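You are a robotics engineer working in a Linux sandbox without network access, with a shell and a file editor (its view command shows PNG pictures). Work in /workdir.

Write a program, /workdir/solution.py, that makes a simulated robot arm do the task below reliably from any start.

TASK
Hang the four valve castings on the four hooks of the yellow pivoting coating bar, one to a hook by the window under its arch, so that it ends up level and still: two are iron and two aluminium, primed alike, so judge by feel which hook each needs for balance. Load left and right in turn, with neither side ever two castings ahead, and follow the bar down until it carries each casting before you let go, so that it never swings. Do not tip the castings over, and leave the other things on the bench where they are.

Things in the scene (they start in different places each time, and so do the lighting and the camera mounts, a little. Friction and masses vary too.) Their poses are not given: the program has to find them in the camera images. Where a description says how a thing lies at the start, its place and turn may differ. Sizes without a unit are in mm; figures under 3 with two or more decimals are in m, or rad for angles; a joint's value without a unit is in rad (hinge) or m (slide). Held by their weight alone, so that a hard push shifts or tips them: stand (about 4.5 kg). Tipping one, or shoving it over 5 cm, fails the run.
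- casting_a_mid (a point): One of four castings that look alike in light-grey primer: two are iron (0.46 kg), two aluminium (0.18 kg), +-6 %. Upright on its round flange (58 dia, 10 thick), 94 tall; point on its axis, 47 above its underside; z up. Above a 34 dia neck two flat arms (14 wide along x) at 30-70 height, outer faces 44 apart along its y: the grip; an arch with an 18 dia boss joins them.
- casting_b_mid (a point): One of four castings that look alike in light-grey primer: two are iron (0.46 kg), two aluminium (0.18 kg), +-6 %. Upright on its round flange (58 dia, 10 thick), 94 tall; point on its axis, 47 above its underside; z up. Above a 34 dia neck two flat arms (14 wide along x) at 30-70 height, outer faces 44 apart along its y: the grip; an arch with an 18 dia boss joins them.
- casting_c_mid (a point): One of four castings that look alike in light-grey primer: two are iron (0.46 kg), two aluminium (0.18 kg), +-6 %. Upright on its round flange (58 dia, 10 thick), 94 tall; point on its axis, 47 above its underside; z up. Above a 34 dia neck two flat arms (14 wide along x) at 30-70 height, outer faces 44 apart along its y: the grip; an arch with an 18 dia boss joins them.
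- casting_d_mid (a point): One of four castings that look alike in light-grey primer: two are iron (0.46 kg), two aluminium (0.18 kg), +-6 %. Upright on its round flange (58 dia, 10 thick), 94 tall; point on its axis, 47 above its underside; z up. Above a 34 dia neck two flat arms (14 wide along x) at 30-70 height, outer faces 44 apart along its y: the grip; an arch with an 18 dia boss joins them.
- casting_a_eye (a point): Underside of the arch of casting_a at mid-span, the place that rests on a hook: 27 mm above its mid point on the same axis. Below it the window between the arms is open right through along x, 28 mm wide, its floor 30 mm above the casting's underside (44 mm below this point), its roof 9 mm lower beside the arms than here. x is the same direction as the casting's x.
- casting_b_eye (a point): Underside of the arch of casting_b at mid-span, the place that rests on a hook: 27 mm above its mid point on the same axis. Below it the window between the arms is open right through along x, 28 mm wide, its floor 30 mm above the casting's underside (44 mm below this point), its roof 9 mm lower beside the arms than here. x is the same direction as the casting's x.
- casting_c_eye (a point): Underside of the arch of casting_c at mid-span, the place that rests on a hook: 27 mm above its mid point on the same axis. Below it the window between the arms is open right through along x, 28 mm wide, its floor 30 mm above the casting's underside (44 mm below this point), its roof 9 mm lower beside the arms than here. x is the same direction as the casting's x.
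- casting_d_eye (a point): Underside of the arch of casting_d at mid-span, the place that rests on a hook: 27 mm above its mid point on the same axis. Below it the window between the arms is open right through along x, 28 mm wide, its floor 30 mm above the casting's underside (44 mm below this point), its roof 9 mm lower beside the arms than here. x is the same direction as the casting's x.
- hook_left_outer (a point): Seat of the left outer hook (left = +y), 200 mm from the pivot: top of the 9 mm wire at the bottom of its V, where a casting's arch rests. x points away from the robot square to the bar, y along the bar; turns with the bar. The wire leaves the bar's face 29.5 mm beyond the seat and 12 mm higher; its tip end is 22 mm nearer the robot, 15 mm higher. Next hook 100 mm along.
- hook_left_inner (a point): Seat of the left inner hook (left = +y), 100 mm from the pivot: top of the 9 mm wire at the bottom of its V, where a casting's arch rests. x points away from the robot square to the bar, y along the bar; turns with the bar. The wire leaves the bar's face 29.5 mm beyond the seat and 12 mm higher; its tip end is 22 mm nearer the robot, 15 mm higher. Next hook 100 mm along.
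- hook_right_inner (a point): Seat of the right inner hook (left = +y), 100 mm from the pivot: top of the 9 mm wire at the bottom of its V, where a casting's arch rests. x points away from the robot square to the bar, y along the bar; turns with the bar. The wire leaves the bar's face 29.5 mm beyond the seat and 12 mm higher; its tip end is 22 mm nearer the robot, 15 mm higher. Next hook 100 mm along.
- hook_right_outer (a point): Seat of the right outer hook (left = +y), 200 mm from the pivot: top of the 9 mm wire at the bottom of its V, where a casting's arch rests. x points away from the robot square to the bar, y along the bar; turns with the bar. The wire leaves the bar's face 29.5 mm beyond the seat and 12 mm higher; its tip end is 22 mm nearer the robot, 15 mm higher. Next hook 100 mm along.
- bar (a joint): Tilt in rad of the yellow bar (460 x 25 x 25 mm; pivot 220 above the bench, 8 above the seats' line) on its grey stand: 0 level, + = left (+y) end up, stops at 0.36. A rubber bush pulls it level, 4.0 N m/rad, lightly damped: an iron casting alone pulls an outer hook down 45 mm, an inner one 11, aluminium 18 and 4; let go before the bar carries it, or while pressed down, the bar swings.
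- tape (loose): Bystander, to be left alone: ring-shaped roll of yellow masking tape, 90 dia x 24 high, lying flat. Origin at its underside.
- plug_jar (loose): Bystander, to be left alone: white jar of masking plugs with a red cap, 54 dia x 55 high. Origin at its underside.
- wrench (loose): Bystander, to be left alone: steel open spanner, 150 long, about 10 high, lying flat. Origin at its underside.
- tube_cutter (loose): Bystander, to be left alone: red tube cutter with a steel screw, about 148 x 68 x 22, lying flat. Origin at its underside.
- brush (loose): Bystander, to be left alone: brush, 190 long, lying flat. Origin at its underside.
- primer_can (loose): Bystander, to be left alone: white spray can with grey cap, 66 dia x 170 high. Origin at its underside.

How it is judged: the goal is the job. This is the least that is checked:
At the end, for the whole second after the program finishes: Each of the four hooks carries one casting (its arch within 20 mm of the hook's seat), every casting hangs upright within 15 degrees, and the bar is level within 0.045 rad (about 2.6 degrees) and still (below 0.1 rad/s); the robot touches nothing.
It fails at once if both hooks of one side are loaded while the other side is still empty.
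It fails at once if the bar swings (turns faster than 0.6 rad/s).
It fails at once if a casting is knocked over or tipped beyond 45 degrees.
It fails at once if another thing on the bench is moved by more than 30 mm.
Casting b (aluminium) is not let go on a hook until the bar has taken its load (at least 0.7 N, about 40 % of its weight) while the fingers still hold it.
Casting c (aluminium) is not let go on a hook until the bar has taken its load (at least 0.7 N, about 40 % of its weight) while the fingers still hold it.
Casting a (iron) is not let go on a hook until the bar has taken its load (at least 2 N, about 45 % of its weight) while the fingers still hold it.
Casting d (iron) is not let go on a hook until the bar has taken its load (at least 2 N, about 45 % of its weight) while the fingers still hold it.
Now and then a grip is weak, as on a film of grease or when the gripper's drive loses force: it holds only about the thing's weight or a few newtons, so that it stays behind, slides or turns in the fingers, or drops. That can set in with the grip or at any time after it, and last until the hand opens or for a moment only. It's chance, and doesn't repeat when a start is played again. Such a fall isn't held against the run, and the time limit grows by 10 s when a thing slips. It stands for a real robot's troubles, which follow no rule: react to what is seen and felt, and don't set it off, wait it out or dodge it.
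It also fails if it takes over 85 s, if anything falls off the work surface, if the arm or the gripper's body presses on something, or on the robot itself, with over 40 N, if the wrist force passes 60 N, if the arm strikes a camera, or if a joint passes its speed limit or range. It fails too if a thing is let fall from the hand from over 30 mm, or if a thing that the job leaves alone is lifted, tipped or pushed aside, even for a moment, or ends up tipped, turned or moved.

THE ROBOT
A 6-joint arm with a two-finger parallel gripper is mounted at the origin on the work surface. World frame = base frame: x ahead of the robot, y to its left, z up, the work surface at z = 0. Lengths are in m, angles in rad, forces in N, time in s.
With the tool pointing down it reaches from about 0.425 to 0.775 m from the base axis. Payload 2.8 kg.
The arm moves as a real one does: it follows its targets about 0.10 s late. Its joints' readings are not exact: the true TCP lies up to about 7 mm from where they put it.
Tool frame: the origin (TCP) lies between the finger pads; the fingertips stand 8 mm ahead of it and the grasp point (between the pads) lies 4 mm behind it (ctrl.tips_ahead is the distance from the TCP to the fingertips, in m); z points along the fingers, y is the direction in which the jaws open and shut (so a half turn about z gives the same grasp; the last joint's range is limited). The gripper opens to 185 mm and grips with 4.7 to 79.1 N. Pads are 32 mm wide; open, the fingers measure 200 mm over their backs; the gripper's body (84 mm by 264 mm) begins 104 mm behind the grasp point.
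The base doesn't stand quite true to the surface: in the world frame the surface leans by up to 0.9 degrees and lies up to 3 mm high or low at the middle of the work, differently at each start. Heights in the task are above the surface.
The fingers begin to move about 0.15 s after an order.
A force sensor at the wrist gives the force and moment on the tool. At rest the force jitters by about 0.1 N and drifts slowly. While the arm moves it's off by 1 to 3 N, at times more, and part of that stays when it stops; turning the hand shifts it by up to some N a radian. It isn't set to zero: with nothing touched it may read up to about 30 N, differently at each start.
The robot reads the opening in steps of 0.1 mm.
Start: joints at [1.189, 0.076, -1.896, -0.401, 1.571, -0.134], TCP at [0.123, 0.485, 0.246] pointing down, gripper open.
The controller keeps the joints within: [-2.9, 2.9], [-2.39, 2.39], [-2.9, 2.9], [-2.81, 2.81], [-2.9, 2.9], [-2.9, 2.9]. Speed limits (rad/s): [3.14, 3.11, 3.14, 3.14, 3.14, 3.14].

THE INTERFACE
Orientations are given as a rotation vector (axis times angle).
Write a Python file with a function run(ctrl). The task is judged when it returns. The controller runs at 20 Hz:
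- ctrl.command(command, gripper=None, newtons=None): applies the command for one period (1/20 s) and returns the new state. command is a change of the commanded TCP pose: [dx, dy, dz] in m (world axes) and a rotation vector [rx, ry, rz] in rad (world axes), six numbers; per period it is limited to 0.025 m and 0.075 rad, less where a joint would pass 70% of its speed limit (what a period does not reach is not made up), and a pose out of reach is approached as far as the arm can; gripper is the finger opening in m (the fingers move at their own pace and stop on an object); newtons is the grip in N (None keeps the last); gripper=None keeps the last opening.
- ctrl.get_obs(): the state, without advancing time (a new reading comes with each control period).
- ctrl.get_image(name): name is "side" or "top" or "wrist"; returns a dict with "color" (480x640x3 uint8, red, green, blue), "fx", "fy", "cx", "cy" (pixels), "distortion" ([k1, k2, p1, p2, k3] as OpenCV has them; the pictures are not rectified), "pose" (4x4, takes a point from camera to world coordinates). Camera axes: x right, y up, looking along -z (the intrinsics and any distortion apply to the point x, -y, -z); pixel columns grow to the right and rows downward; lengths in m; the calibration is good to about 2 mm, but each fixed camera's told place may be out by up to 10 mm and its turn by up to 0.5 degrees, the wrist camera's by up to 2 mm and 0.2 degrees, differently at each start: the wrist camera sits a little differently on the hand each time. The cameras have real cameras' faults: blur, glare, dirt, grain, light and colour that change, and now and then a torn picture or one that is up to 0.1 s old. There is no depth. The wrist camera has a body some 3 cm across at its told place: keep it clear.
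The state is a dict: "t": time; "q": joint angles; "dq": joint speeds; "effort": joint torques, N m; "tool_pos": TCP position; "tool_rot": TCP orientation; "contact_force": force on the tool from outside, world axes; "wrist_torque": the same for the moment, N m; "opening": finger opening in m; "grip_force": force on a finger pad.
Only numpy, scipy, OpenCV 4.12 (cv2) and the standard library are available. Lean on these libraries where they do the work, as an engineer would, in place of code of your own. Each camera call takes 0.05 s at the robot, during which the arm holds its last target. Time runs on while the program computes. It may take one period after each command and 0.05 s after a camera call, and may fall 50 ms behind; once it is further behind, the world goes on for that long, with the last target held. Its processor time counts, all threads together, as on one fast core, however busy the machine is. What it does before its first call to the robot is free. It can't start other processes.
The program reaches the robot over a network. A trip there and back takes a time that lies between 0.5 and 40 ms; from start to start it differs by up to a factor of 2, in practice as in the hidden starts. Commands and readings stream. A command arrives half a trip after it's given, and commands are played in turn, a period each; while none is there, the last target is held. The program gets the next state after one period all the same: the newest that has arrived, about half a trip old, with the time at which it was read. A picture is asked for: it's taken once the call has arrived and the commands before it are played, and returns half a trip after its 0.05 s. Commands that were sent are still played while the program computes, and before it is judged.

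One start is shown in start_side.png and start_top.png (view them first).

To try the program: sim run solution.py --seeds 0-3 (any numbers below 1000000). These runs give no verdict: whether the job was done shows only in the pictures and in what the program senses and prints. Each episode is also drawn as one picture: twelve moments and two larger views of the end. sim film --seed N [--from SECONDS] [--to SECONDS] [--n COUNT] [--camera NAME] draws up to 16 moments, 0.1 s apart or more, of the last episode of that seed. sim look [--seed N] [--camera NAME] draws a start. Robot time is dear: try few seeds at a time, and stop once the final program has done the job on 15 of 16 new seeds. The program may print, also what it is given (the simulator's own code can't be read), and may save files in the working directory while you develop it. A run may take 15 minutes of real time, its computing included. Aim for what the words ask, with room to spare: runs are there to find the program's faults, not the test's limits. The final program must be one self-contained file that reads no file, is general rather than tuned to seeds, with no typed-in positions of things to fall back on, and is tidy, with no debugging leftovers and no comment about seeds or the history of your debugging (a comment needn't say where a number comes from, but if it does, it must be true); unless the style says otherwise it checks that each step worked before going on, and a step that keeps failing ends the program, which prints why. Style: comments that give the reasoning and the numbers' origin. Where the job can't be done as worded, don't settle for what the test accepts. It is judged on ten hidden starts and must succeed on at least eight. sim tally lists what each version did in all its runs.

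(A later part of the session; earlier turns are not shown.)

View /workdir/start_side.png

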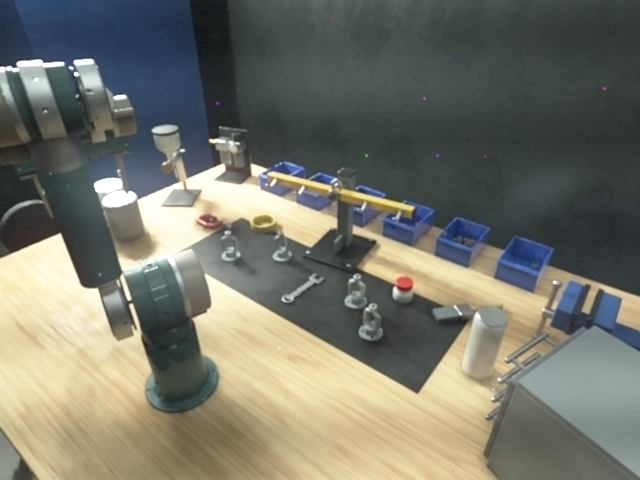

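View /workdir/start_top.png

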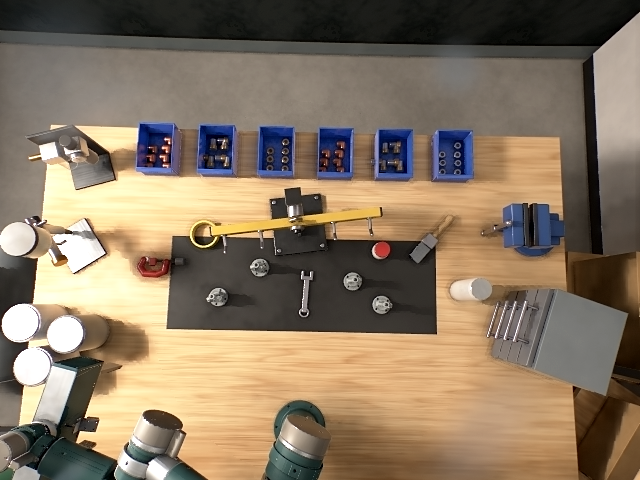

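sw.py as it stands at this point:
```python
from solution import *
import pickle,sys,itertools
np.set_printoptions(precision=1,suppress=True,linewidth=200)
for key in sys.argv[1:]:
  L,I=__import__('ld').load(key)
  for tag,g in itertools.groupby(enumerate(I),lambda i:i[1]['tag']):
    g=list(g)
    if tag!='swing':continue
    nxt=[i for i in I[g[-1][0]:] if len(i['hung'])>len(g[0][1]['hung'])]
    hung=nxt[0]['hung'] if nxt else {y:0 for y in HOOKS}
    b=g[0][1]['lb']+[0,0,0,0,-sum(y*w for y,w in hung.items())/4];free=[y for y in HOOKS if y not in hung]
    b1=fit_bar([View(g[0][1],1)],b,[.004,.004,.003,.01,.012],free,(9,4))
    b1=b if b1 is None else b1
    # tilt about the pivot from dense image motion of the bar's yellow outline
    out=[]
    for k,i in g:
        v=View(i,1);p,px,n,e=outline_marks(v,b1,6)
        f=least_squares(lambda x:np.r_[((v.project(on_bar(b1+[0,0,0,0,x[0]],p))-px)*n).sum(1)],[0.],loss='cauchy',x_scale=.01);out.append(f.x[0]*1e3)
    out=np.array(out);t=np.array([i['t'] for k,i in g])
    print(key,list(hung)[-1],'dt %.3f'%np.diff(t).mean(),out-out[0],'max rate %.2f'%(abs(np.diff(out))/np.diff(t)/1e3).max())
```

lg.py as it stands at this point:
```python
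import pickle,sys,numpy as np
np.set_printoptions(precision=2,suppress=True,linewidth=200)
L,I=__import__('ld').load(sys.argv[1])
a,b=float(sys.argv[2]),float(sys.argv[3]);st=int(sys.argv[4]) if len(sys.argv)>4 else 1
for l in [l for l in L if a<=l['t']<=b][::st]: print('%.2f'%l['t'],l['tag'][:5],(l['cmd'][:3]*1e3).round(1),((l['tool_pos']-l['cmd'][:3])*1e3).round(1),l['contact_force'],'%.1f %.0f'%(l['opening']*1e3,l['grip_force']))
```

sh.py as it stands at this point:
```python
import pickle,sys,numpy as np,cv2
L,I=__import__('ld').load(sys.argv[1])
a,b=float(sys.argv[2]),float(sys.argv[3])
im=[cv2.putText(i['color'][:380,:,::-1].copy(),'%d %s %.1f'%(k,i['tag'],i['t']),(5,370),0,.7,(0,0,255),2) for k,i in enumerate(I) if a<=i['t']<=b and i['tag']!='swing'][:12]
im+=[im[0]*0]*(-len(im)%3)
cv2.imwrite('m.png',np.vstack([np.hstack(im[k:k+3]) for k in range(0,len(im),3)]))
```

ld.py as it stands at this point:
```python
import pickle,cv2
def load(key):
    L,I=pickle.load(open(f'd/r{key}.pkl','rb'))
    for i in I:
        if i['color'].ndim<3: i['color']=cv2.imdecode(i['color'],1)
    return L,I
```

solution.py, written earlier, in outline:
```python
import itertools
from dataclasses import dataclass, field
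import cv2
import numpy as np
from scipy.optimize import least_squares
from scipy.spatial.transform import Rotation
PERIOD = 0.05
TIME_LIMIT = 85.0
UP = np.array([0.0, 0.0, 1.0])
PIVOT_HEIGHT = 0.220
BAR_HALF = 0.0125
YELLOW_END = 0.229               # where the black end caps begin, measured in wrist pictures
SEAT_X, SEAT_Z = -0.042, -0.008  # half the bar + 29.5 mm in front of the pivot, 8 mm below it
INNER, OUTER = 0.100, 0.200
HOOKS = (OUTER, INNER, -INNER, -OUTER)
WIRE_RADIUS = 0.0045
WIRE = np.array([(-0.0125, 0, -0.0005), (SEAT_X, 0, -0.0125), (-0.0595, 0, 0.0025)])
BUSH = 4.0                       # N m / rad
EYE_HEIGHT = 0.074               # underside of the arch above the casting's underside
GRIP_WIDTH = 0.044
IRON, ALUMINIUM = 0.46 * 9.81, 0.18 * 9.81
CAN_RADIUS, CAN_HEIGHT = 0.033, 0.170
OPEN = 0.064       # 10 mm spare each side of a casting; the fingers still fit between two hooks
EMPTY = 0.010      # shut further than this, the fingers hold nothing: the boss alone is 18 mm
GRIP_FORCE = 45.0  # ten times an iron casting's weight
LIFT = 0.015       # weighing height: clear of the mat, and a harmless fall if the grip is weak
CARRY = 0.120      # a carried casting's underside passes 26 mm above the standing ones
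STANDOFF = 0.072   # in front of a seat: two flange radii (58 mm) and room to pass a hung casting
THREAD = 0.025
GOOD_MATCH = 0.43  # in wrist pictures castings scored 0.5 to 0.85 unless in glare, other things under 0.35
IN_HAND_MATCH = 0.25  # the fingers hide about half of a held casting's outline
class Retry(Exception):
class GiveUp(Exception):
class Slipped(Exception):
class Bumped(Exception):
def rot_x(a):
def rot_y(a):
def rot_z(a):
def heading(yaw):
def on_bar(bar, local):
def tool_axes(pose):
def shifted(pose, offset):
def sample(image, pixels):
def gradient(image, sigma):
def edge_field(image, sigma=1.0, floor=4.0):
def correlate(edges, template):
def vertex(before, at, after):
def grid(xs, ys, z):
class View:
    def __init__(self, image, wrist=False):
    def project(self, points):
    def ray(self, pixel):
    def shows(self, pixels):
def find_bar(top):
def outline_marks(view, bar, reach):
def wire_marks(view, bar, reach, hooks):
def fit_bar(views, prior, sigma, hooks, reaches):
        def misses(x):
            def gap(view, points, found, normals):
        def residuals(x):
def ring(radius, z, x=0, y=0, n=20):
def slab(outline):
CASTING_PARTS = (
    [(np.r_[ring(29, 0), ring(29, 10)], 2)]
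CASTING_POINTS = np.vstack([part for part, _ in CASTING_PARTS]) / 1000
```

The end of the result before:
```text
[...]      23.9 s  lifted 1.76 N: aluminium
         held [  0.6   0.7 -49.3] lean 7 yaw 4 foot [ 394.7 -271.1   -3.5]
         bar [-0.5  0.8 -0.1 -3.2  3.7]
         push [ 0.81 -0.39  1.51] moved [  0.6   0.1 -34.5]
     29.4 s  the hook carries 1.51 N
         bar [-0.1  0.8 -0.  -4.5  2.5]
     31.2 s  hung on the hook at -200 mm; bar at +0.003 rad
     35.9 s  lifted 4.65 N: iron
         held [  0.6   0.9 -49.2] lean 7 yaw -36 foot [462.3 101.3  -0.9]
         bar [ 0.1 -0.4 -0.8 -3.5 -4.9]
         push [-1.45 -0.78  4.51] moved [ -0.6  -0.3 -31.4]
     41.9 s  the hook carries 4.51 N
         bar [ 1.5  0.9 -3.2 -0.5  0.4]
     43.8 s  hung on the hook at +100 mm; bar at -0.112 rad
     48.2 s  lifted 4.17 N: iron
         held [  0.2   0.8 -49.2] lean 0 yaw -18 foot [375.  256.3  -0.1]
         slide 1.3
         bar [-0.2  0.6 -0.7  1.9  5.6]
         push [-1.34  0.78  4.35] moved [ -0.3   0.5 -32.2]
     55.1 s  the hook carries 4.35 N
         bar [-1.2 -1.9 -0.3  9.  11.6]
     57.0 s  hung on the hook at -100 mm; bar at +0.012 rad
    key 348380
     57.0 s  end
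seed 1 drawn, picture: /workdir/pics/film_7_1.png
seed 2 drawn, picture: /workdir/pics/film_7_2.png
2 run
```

```bash
cd /workdir; python3 sw.py 348380; python3 lg.py 353008 6 13 3; python3 sh.py 353008 6 14; python3 -c "
import ld,numpy as np
L,I=ld.load(348380);dq=np.array([l['dq'] for l in L]);i=np.unravel_index(abs(dq).argmax(),dq.shape);print(i,L[i[0]]['t'],dq[i[0]],L[i[0]]['q'],np.min([l['q'] for l in L],0))"
```

View /workdir/m.png

View /workdir/pics/film_7_2.png

```text
348380 0.2 dt 0.081 [ 0.   3.   3.6 10.1  8.9  7.5  7.1 13.6  9.2  7.7] max rate 0.08
348380 -0.2 dt 0.082 [ 0.  -1.1  0.1  9.8 17.8 20.2 13.8 10.7  7.9 10. ] max rate 0.12
348380 0.1 dt 0.082 [  0.   -0.2   0.5  -7.8 -15.7 -17.3 -16.  -12.8  -6.   -6.3] max rate 0.10
348380 -0.2 dt 0.081 [ 0.   0.8  1.4  4.9  8.5 11.7 11.5  8.6  6.   5.4] max rate 0.04
6.03 pick [ 509.1 -243.7  298.8] [ 1.1 -6.8  2.1] [ -4.4  -13.32  -5.79] 12.2 0
6.18 pick [ 505.1 -207.7  292.9] [  3.7 -30.1   7.2] [ -4.31 -15.04  -5.24] 36.5 0
6.33 pick [ 499.5 -156.7  284.5] [  4.6 -38.7   8.3] [ -5.04 -13.64  -6.47] 60.9 0
6.48 pick [ 493.9 -105.3  275.6] [  4.6 -38.    9.1] [ -5.09 -13.11  -6.38] 63.9 0
6.63 pick [488.4 -56.  260.7] [  5.  -36.2  14.7] [ -4.92 -12.73  -5.35] 64.0 0
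6.78 pick [483.4  -9.9 236.9] [  5.6 -33.7  21.5] [ -6.21 -12.08  -5.79] 64.0 0
6.93 pick [478.4  35.7 211.2] [  5.7 -32.4  24.1] [ -6.75 -12.51  -5.61] 64.0 0
7.08 pick [473.5  80.2 186.1] [  5.8 -31.3  23.6] [ -5.71 -12.3   -5.85] 64.0 0
7.23 pick [470.3 108.8 170. ] [  3.6 -18.1  14.9] [ -5.99 -11.39  -7.67] 64.0 0
7.38 pick [469.8 113.7 167.2] [ 0.8 -1.6  4.1] [ -6.46 -11.37  -7.29] 64.0 0
7.53 pick [469.8 113.7 167.2] [1.4 0.3 3.3] [ -6.08 -12.53  -6.22] 64.0 0
7.76 pick [469.8 113.6 167. ] [ 0.8 -0.   2.2] [ -5.62 -12.7   -5.74] 64.0 0
7.91 pick [470.  113.  157.1] [ 1.   0.5 10.6] [ -6.41 -12.53  -5.33] 64.0 0
8.06 pick [470.1 112.9 129.6] [ 2.7  0.6 24.4] [ -6.54 -10.88  -4.85] 64.0 0
8.21 pick [470.1 112.9 103.9] [ 1.   0.4 19.8] [ -6.19 -11.37  -7.44] 64.0 0
8.36 pick [470.1 112.9  81.3] [ 0.4  0.3 17. ] [ -6.7  -12.29  -6.4 ] 64.0 0
8.51 pick [470.1 112.9  62.2] [ 0.6  0.3 14. ] [ -6.04 -12.07  -6.58] 64.0 0
8.66 pick [470.1 112.9  52.1] [-0.3  0.2  6.7] [ -6.51 -12.01  -7.2 ] 64.0 0
8.81 pick [470.1 112.9  47.5] [0.1 0.3 3.1] [ -6.05 -12.18  -6.32] 64.0 0
8.96 pick [470.1 112.9  47.3] [0.2 0.3 0.7] [ -6.53 -12.05  -6.51] 64.0 0
9.11 pick [470.1 112.9  47.3] [0.4 0.3 1. ] [ -6.17 -12.35  -6.25] 64.0 0
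9.26 pick [470.1 112.9  47.3] [0.4 0.5 1. ] [ -6.2  -12.22  -6.05] 64.0 0
9.41 pick [470.1 112.9  47.3] [0.4 0.5 1. ] [ -6.17 -12.16  -6.05] 61.8 0
9.56 pick [470.1 112.9  47.3] [0.4 0.4 1. ] [ -5.88 -12.04  -6.36] 43.8 45
9.71 pick [470.1 112.9  47.3] [0.4 0.4 1. ] [ -6.01 -11.91  -6.31] 43.8 45
9.93 pick [470.1 112.9  51.8] [ 0.2  0.4 -3.5] [ -6.16 -12.07  -7.47] 43.8 45
10.07 pick [470.1 112.9  60.4] [-2.3  0.1 -8.2] [ -5.79 -12.21  -8.31] 43.8 45
10.22 pick [470.1 112.9  62.3] [-1.7  0.2 -0.7] [ -6.27 -12.27  -7.24] 43.8 45
10.38 pick [470.1 112.9  62.3] [-0.4  0.3  1. ] [ -6.15 -12.13  -8.09] 43.8 45
10.53 pick [470.1 112.9  62.3] [-0.1  0.4  1.2] [ -6.15 -11.96  -7.87] 43.8 45
10.74 stand [470.1 112.9  61.7] [0.3 0.4 2. ] [ -5.93 -12.07  -8.01] 43.8 45
10.89 stand [470.1 112.9  58.8] [-0.2  0.3  3. ] [ -6.06 -12.01  -8.11] 43.8 45
11.04 stand [470.1 112.9  55.8] [0.9 0.5 3.2] [ -6.26 -12.07  -7.94] 43.8 45
11.19 stand [470.1 112.9  52.8] [1.9 0.6 3.7] [ -6.26 -12.08  -7.6 ] 43.8 45
11.34 stand [470.1 112.9  49.8] [1.4 0.7 3.4] [ -6.21 -11.65  -7.74] 43.8 45
11.49 stand [470.1 112.9  47.5] [0.6 0.6 2.4] [ -5.93 -12.33  -8.02] 43.8 45
11.64 stand [470.1 112.9  47.3] [0.6 0.6 1. ] [ -7.09 -12.27  -4.21] 43.8 45
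11.79 stand [470.1 112.9  47.3] [0.6 0.6 1. ] [ -6.88 -12.38  -5.18] 43.8 45
11.94 stand [470.1 112.9  47.3] [0.5 0.6 0.9] [ -6.16 -12.54  -6.7 ] 45.8 0
12.09 stand [470.1 112.9  47.3] [0.2 0.5 0.8] [ -6.02 -12.37  -6.15] 62.5 0
12.24 stand [470.1 112.9  47.3] [0.1 0.5 0.8] [ -6.05 -12.38  -6.11] 64.0 0
12.39 stand [470.1 112.9  55.2] [-0.   0.5 -7. ] [ -5.16 -12.36  -5.86] 64.0 0
12.54 stand [470.1 112.9  82.3] [ -5.3  -0.1 -25.4] [ -6.93 -12.23  -7.94] 64.0 0
12.69 stand [470.1 112.9 112.3] [ -4.    0.1 -25.3] [ -6.42 -12.07  -5.77] 64.0 0
12.84 stand [470.1 112.9 142.3] [ -3.2   0.2 -24.3] [ -6.   -11.78  -5.91] 64.0 0
12.99 stand [470.1 112.9 164.5] [ -2.5   0.2 -17. ] [ -5.87 -12.91  -5.54] 64.0 0
(np.int64(121), np.int64(3)) 7.4 [ 0.31571557  0.71427731 -1.13631477 -2.15116813 -0.17914491  1.01942337] [-0.51726794 -0.05428246 -2.28936113 -0.85931825  1.57512187 -0.01215896] [-0.79766767 -0.16836191 -2.6005213  -1.9990105   1.48809592 -0.87397653]
```

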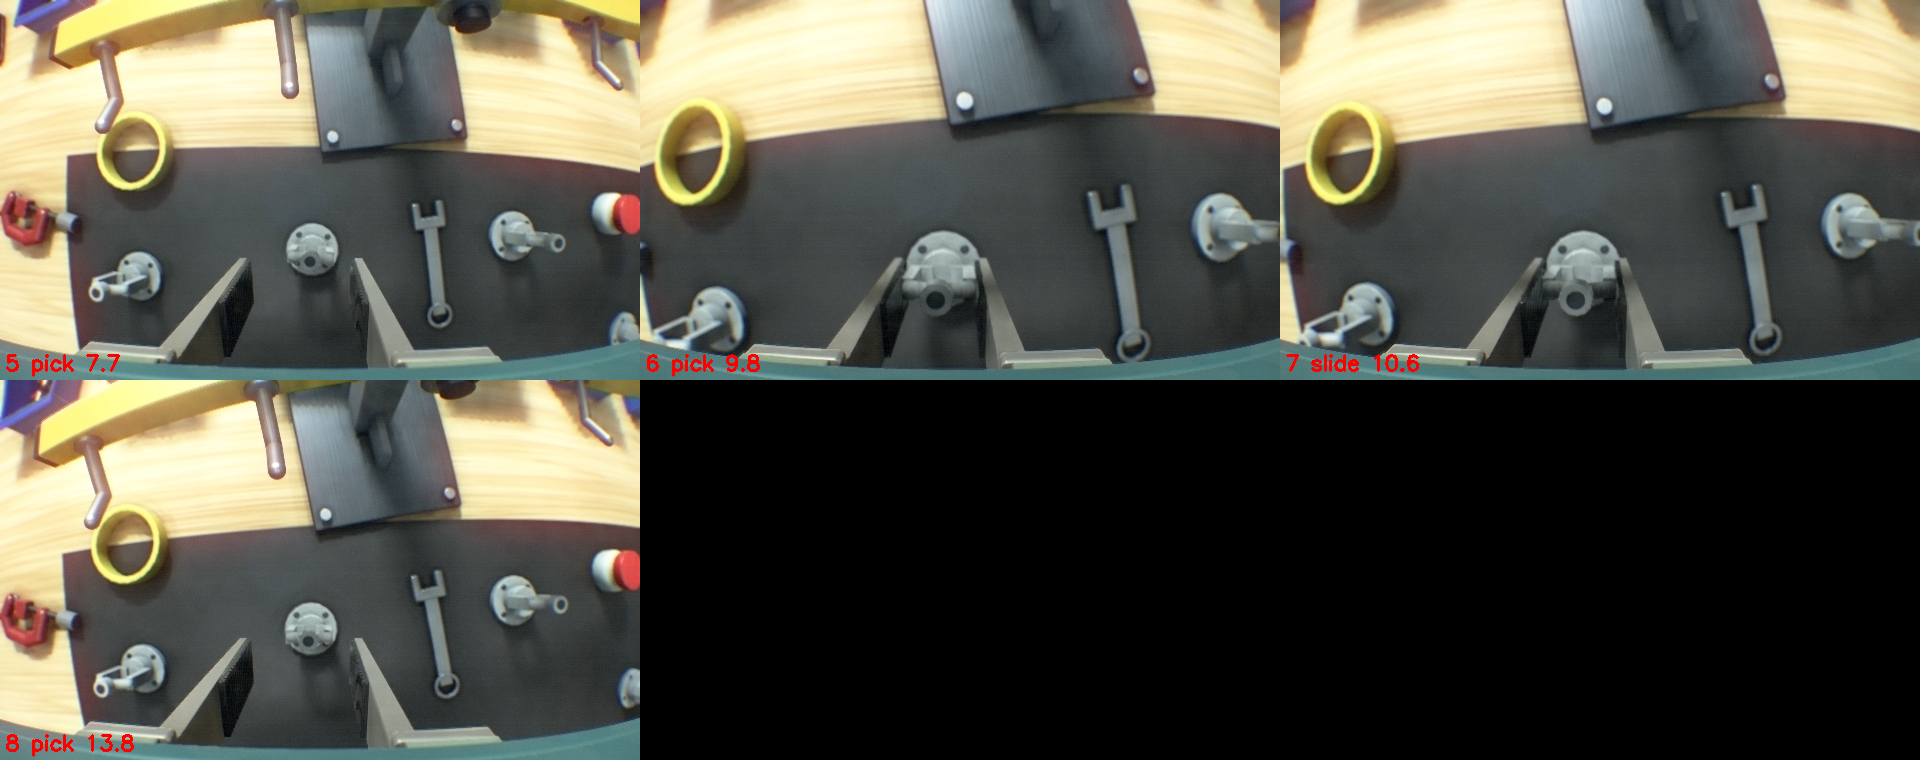

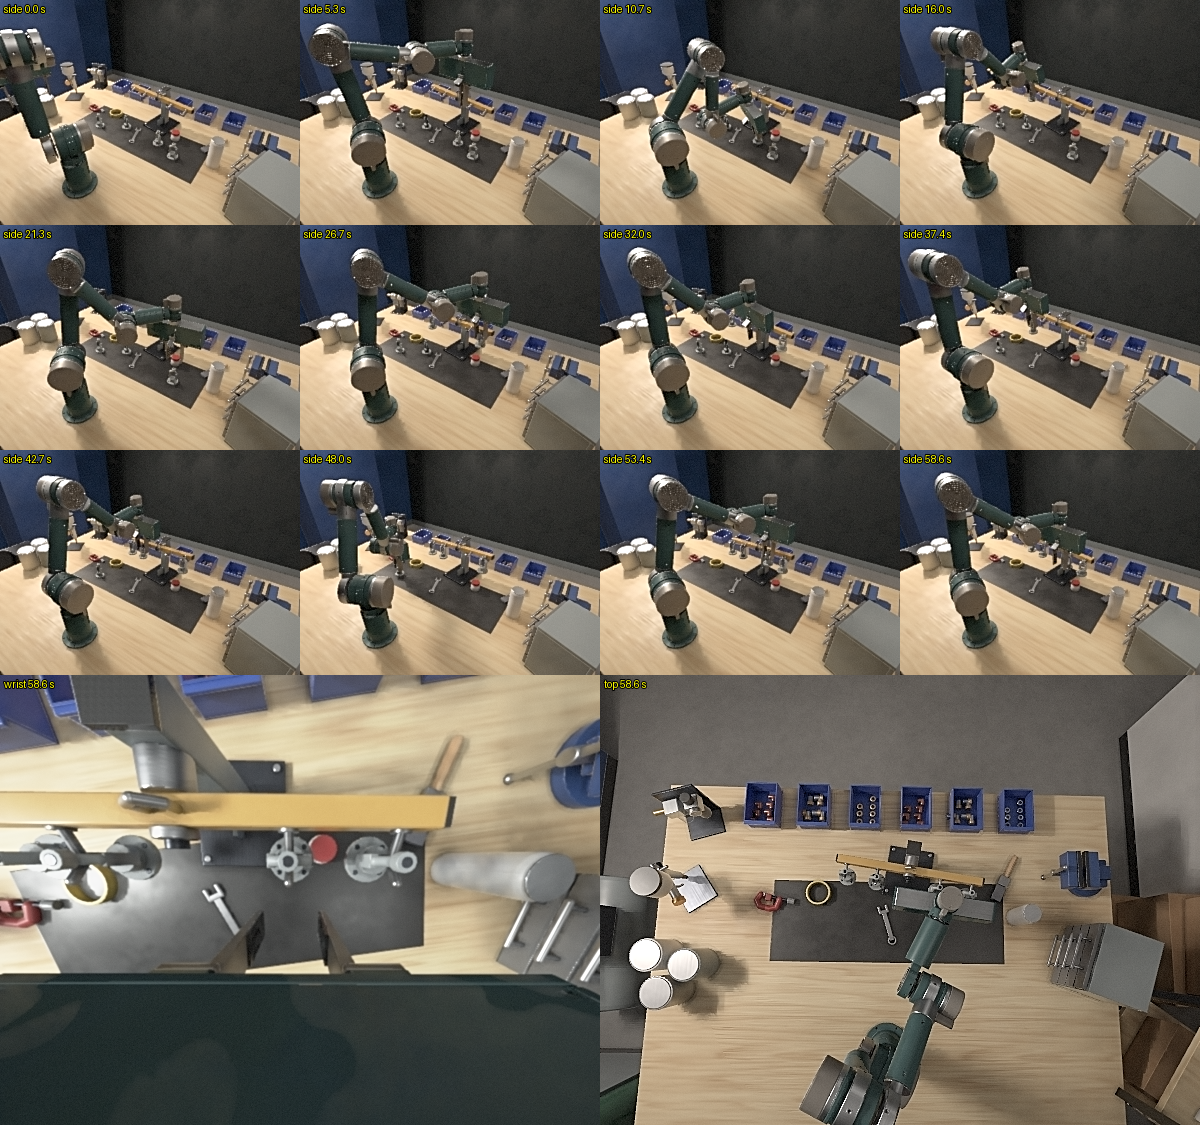

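```bash
cd /workdir; cat > t8.py <<'E'
from solution import *
import ld
np.set_printoptions(precision=2,suppress=True,linewidth=200)
for key in (353008,348380,1):
  L,I=ld.load(key);n=0
  for k,i in enumerate(I):
    if i['tag']=='pick' and i['obs']['opening']<.05 or i['tag']=='aim':
        v=View(i,1);o=i['obs'];A=Rotation.from_rotvec(o['tool_rot']).as_matrix();yaw=np.arctan2(A[1,0],A[0,0])
        r=[match_casting(v,o['tool_pos']-z*UP,[yaw],8) for z in np.arange(.034,.062,.003)]
        t=[match_casting(v,o['tool_pos']-.047*UP,[a],8,lambda a:rot_z(yaw)@rot_y(a)) for a in np.radians(np.arange(-10,11,2.5))]
        print(key,k,i['tag'],np.array([x.score for x in r]),np.array([x.score for x in t]),np.array([((x.foot(o['tool_pos'][2]-.047)-o['tool_pos'])@rot_z(yaw))[0]*1e3 for x in t]).round(1));n+=1
        if key==353008 and n>1:break
E
python3 t8.py
```

```text
353008 6 pick [0.3  0.31 0.32 0.32 0.37 0.47 0.57 0.64 0.67 0.69] [0.36 0.42 0.37 0.38 0.4  0.65 0.5  0.42 0.27] [-4.9 -3.5 -2.8 -1.4  1.   1.2  2.4  3.5  5.3]
353008 9 pick [0.31 0.32 0.33 0.33 0.38 0.48 0.57 0.64 0.68 0.69] [0.37 0.42 0.37 0.39 0.41 0.65 0.53 0.46 0.3 ] [-4.6 -3.3 -2.6 -1.1  1.2  1.4  2.8  3.5  5.3]
348380 6 pick [0.36 0.45 0.53 0.59 0.63 0.65 0.67 0.7  0.71 0.72] [0.37 0.32 0.29 0.43 0.64 0.54 0.34 0.36 0.34] [-5.1 -4.2 -2.8 -0.6  0.2  1.2  2.8  4.   5.2]
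348380 8 aim [0.4  0.46 0.51 0.54 0.55 0.57 0.57 0.59 0.6  0.62] [0.33 0.27 0.27 0.41 0.56 0.49 0.28 0.33 0.32] [-5.3 -4.4 -2.8 -0.6 -0.   1.1  2.7  3.9  5.2]
348380 21 pick [0.33 0.35 0.36 0.37 0.43 0.49 0.54 0.56 0.57 0.57] [0.26 0.29 0.26 0.32 0.45 0.55 0.23 0.21 0.26] [-4.9 -3.6 -2.4 -1.1  0.9  0.9  2.4  4.7  5.3]
348380 23 aim [0.29 0.3  0.3  0.32 0.39 0.46 0.52 0.55 0.56 0.55] [0.31 0.32 0.26 0.28 0.41 0.53 0.26 0.18 0.22] [-4.8 -3.8 -2.6 -1.2  1.2  0.8  2.1  4.   5.3]
348380 36 pick [0.3  0.34 0.37 0.4  0.43 0.5  0.55 0.58 0.59 0.59] [0.32 0.31 0.29 0.35 0.45 0.57 0.35 0.29 0.32] [-4.9 -3.7 -2.4 -1.   0.8  0.9  2.4  4.1  5.3]
348380 38 aim [0.29 0.31 0.33 0.34 0.37 0.42 0.46 0.49 0.5  0.52] [0.3  0.31 0.29 0.32 0.38 0.52 0.27 0.17 0.17] [-4.8 -3.7 -2.4 -1.2  0.7  0.8  2.5  4.1  5.3]
348380 51 pick [0.31 0.34 0.35 0.37 0.41 0.49 0.54 0.55 0.54 0.5 ] [0.29 0.33 0.32 0.35 0.44 0.56 0.39 0.34 0.38] [-4.7 -3.8 -2.7 -1.3  0.7  0.7  1.5  3.5  5.4]
348380 53 aim [0.23 0.27 0.3  0.32 0.44 0.56 0.62 0.67 0.65 0.6 ] [0.28 0.41 0.3  0.33 0.48 0.62 0.37 0.37 0.34] [-4.  -3.6 -3.7 -1.   1.5  0.9  1.1  4.1  5.4]
1 6 pick [0.3  0.3  0.32 0.4  0.48 0.54 0.56 0.56 0.54 0.5 ] [0.2  0.29 0.25 0.29 0.51 0.46 0.24 0.23 0.34] [-5.2 -4.7 -2.8 -2.2  0.1 -0.4 -5.2  3.9  4.8]
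1 8 aim [0.26 0.27 0.3  0.39 0.46 0.5  0.52 0.51 0.48 0.45] [0.27 0.27 0.22 0.23 0.47 0.41 0.28 0.22 0.24] [-5.  -4.4 -2.6 -1.7  0.3 -0.3  1.6  3.4  4.6]
1 14 pick [0.26 0.29 0.32 0.39 0.48 0.55 0.58 0.56 0.5  0.4 ] [0.17 0.24 0.22 0.31 0.51 0.5  0.27 0.22 0.44] [-5.4 -4.8 -3.3 -1.9 -0.6 -0.9 -5.6  3.5  4.2]
1 16 aim [0.25 0.24 0.35 0.47 0.53 0.56 0.54 0.5  0.46 0.33] [0.3  0.28 0.23 0.3  0.54 0.46 0.24 0.23 0.22] [-4.8 -5.  -3.1  2.   0.  -1.   2.7  2.6  4.8]
1 29 pick [0.4  0.4  0.4  0.41 0.46 0.49 0.51 0.51 0.51 0.47] [0.24 0.27 0.27 0.36 0.47 0.43 0.22 0.21 0.32] [-5.1 -4.3 -2.3 -1.5  0.3  0.2 -5.   4.1  5.3]
1 31 aim [0.3  0.29 0.32 0.42 0.5  0.54 0.54 0.53 0.51 0.47] [0.3  0.31 0.26 0.25 0.52 0.48 0.3  0.2  0.22] [-4.5 -4.1 -2.1 -1.1  0.7  0.2  2.3  4.   5.3]
1 44 pick [0.29 0.28 0.27 0.35 0.48 0.56 0.59 0.58 0.54 0.46] [0.2  0.28 0.25 0.25 0.52 0.57 0.31 0.22 0.44] [-5.6 -4.8 -3.3 -2.1  0.  -0.3 -5.1  3.6  4.9]
1 46 aim [0.27 0.27 0.27 0.39 0.5  0.56 0.59 0.57 0.5  0.41] [0.26 0.28 0.23 0.26 0.52 0.51 0.24 0.23 0.28] [-4.7 -4.7 -2.6 -1.2  0.3 -0.5  2.1  3.2  5.1]
```

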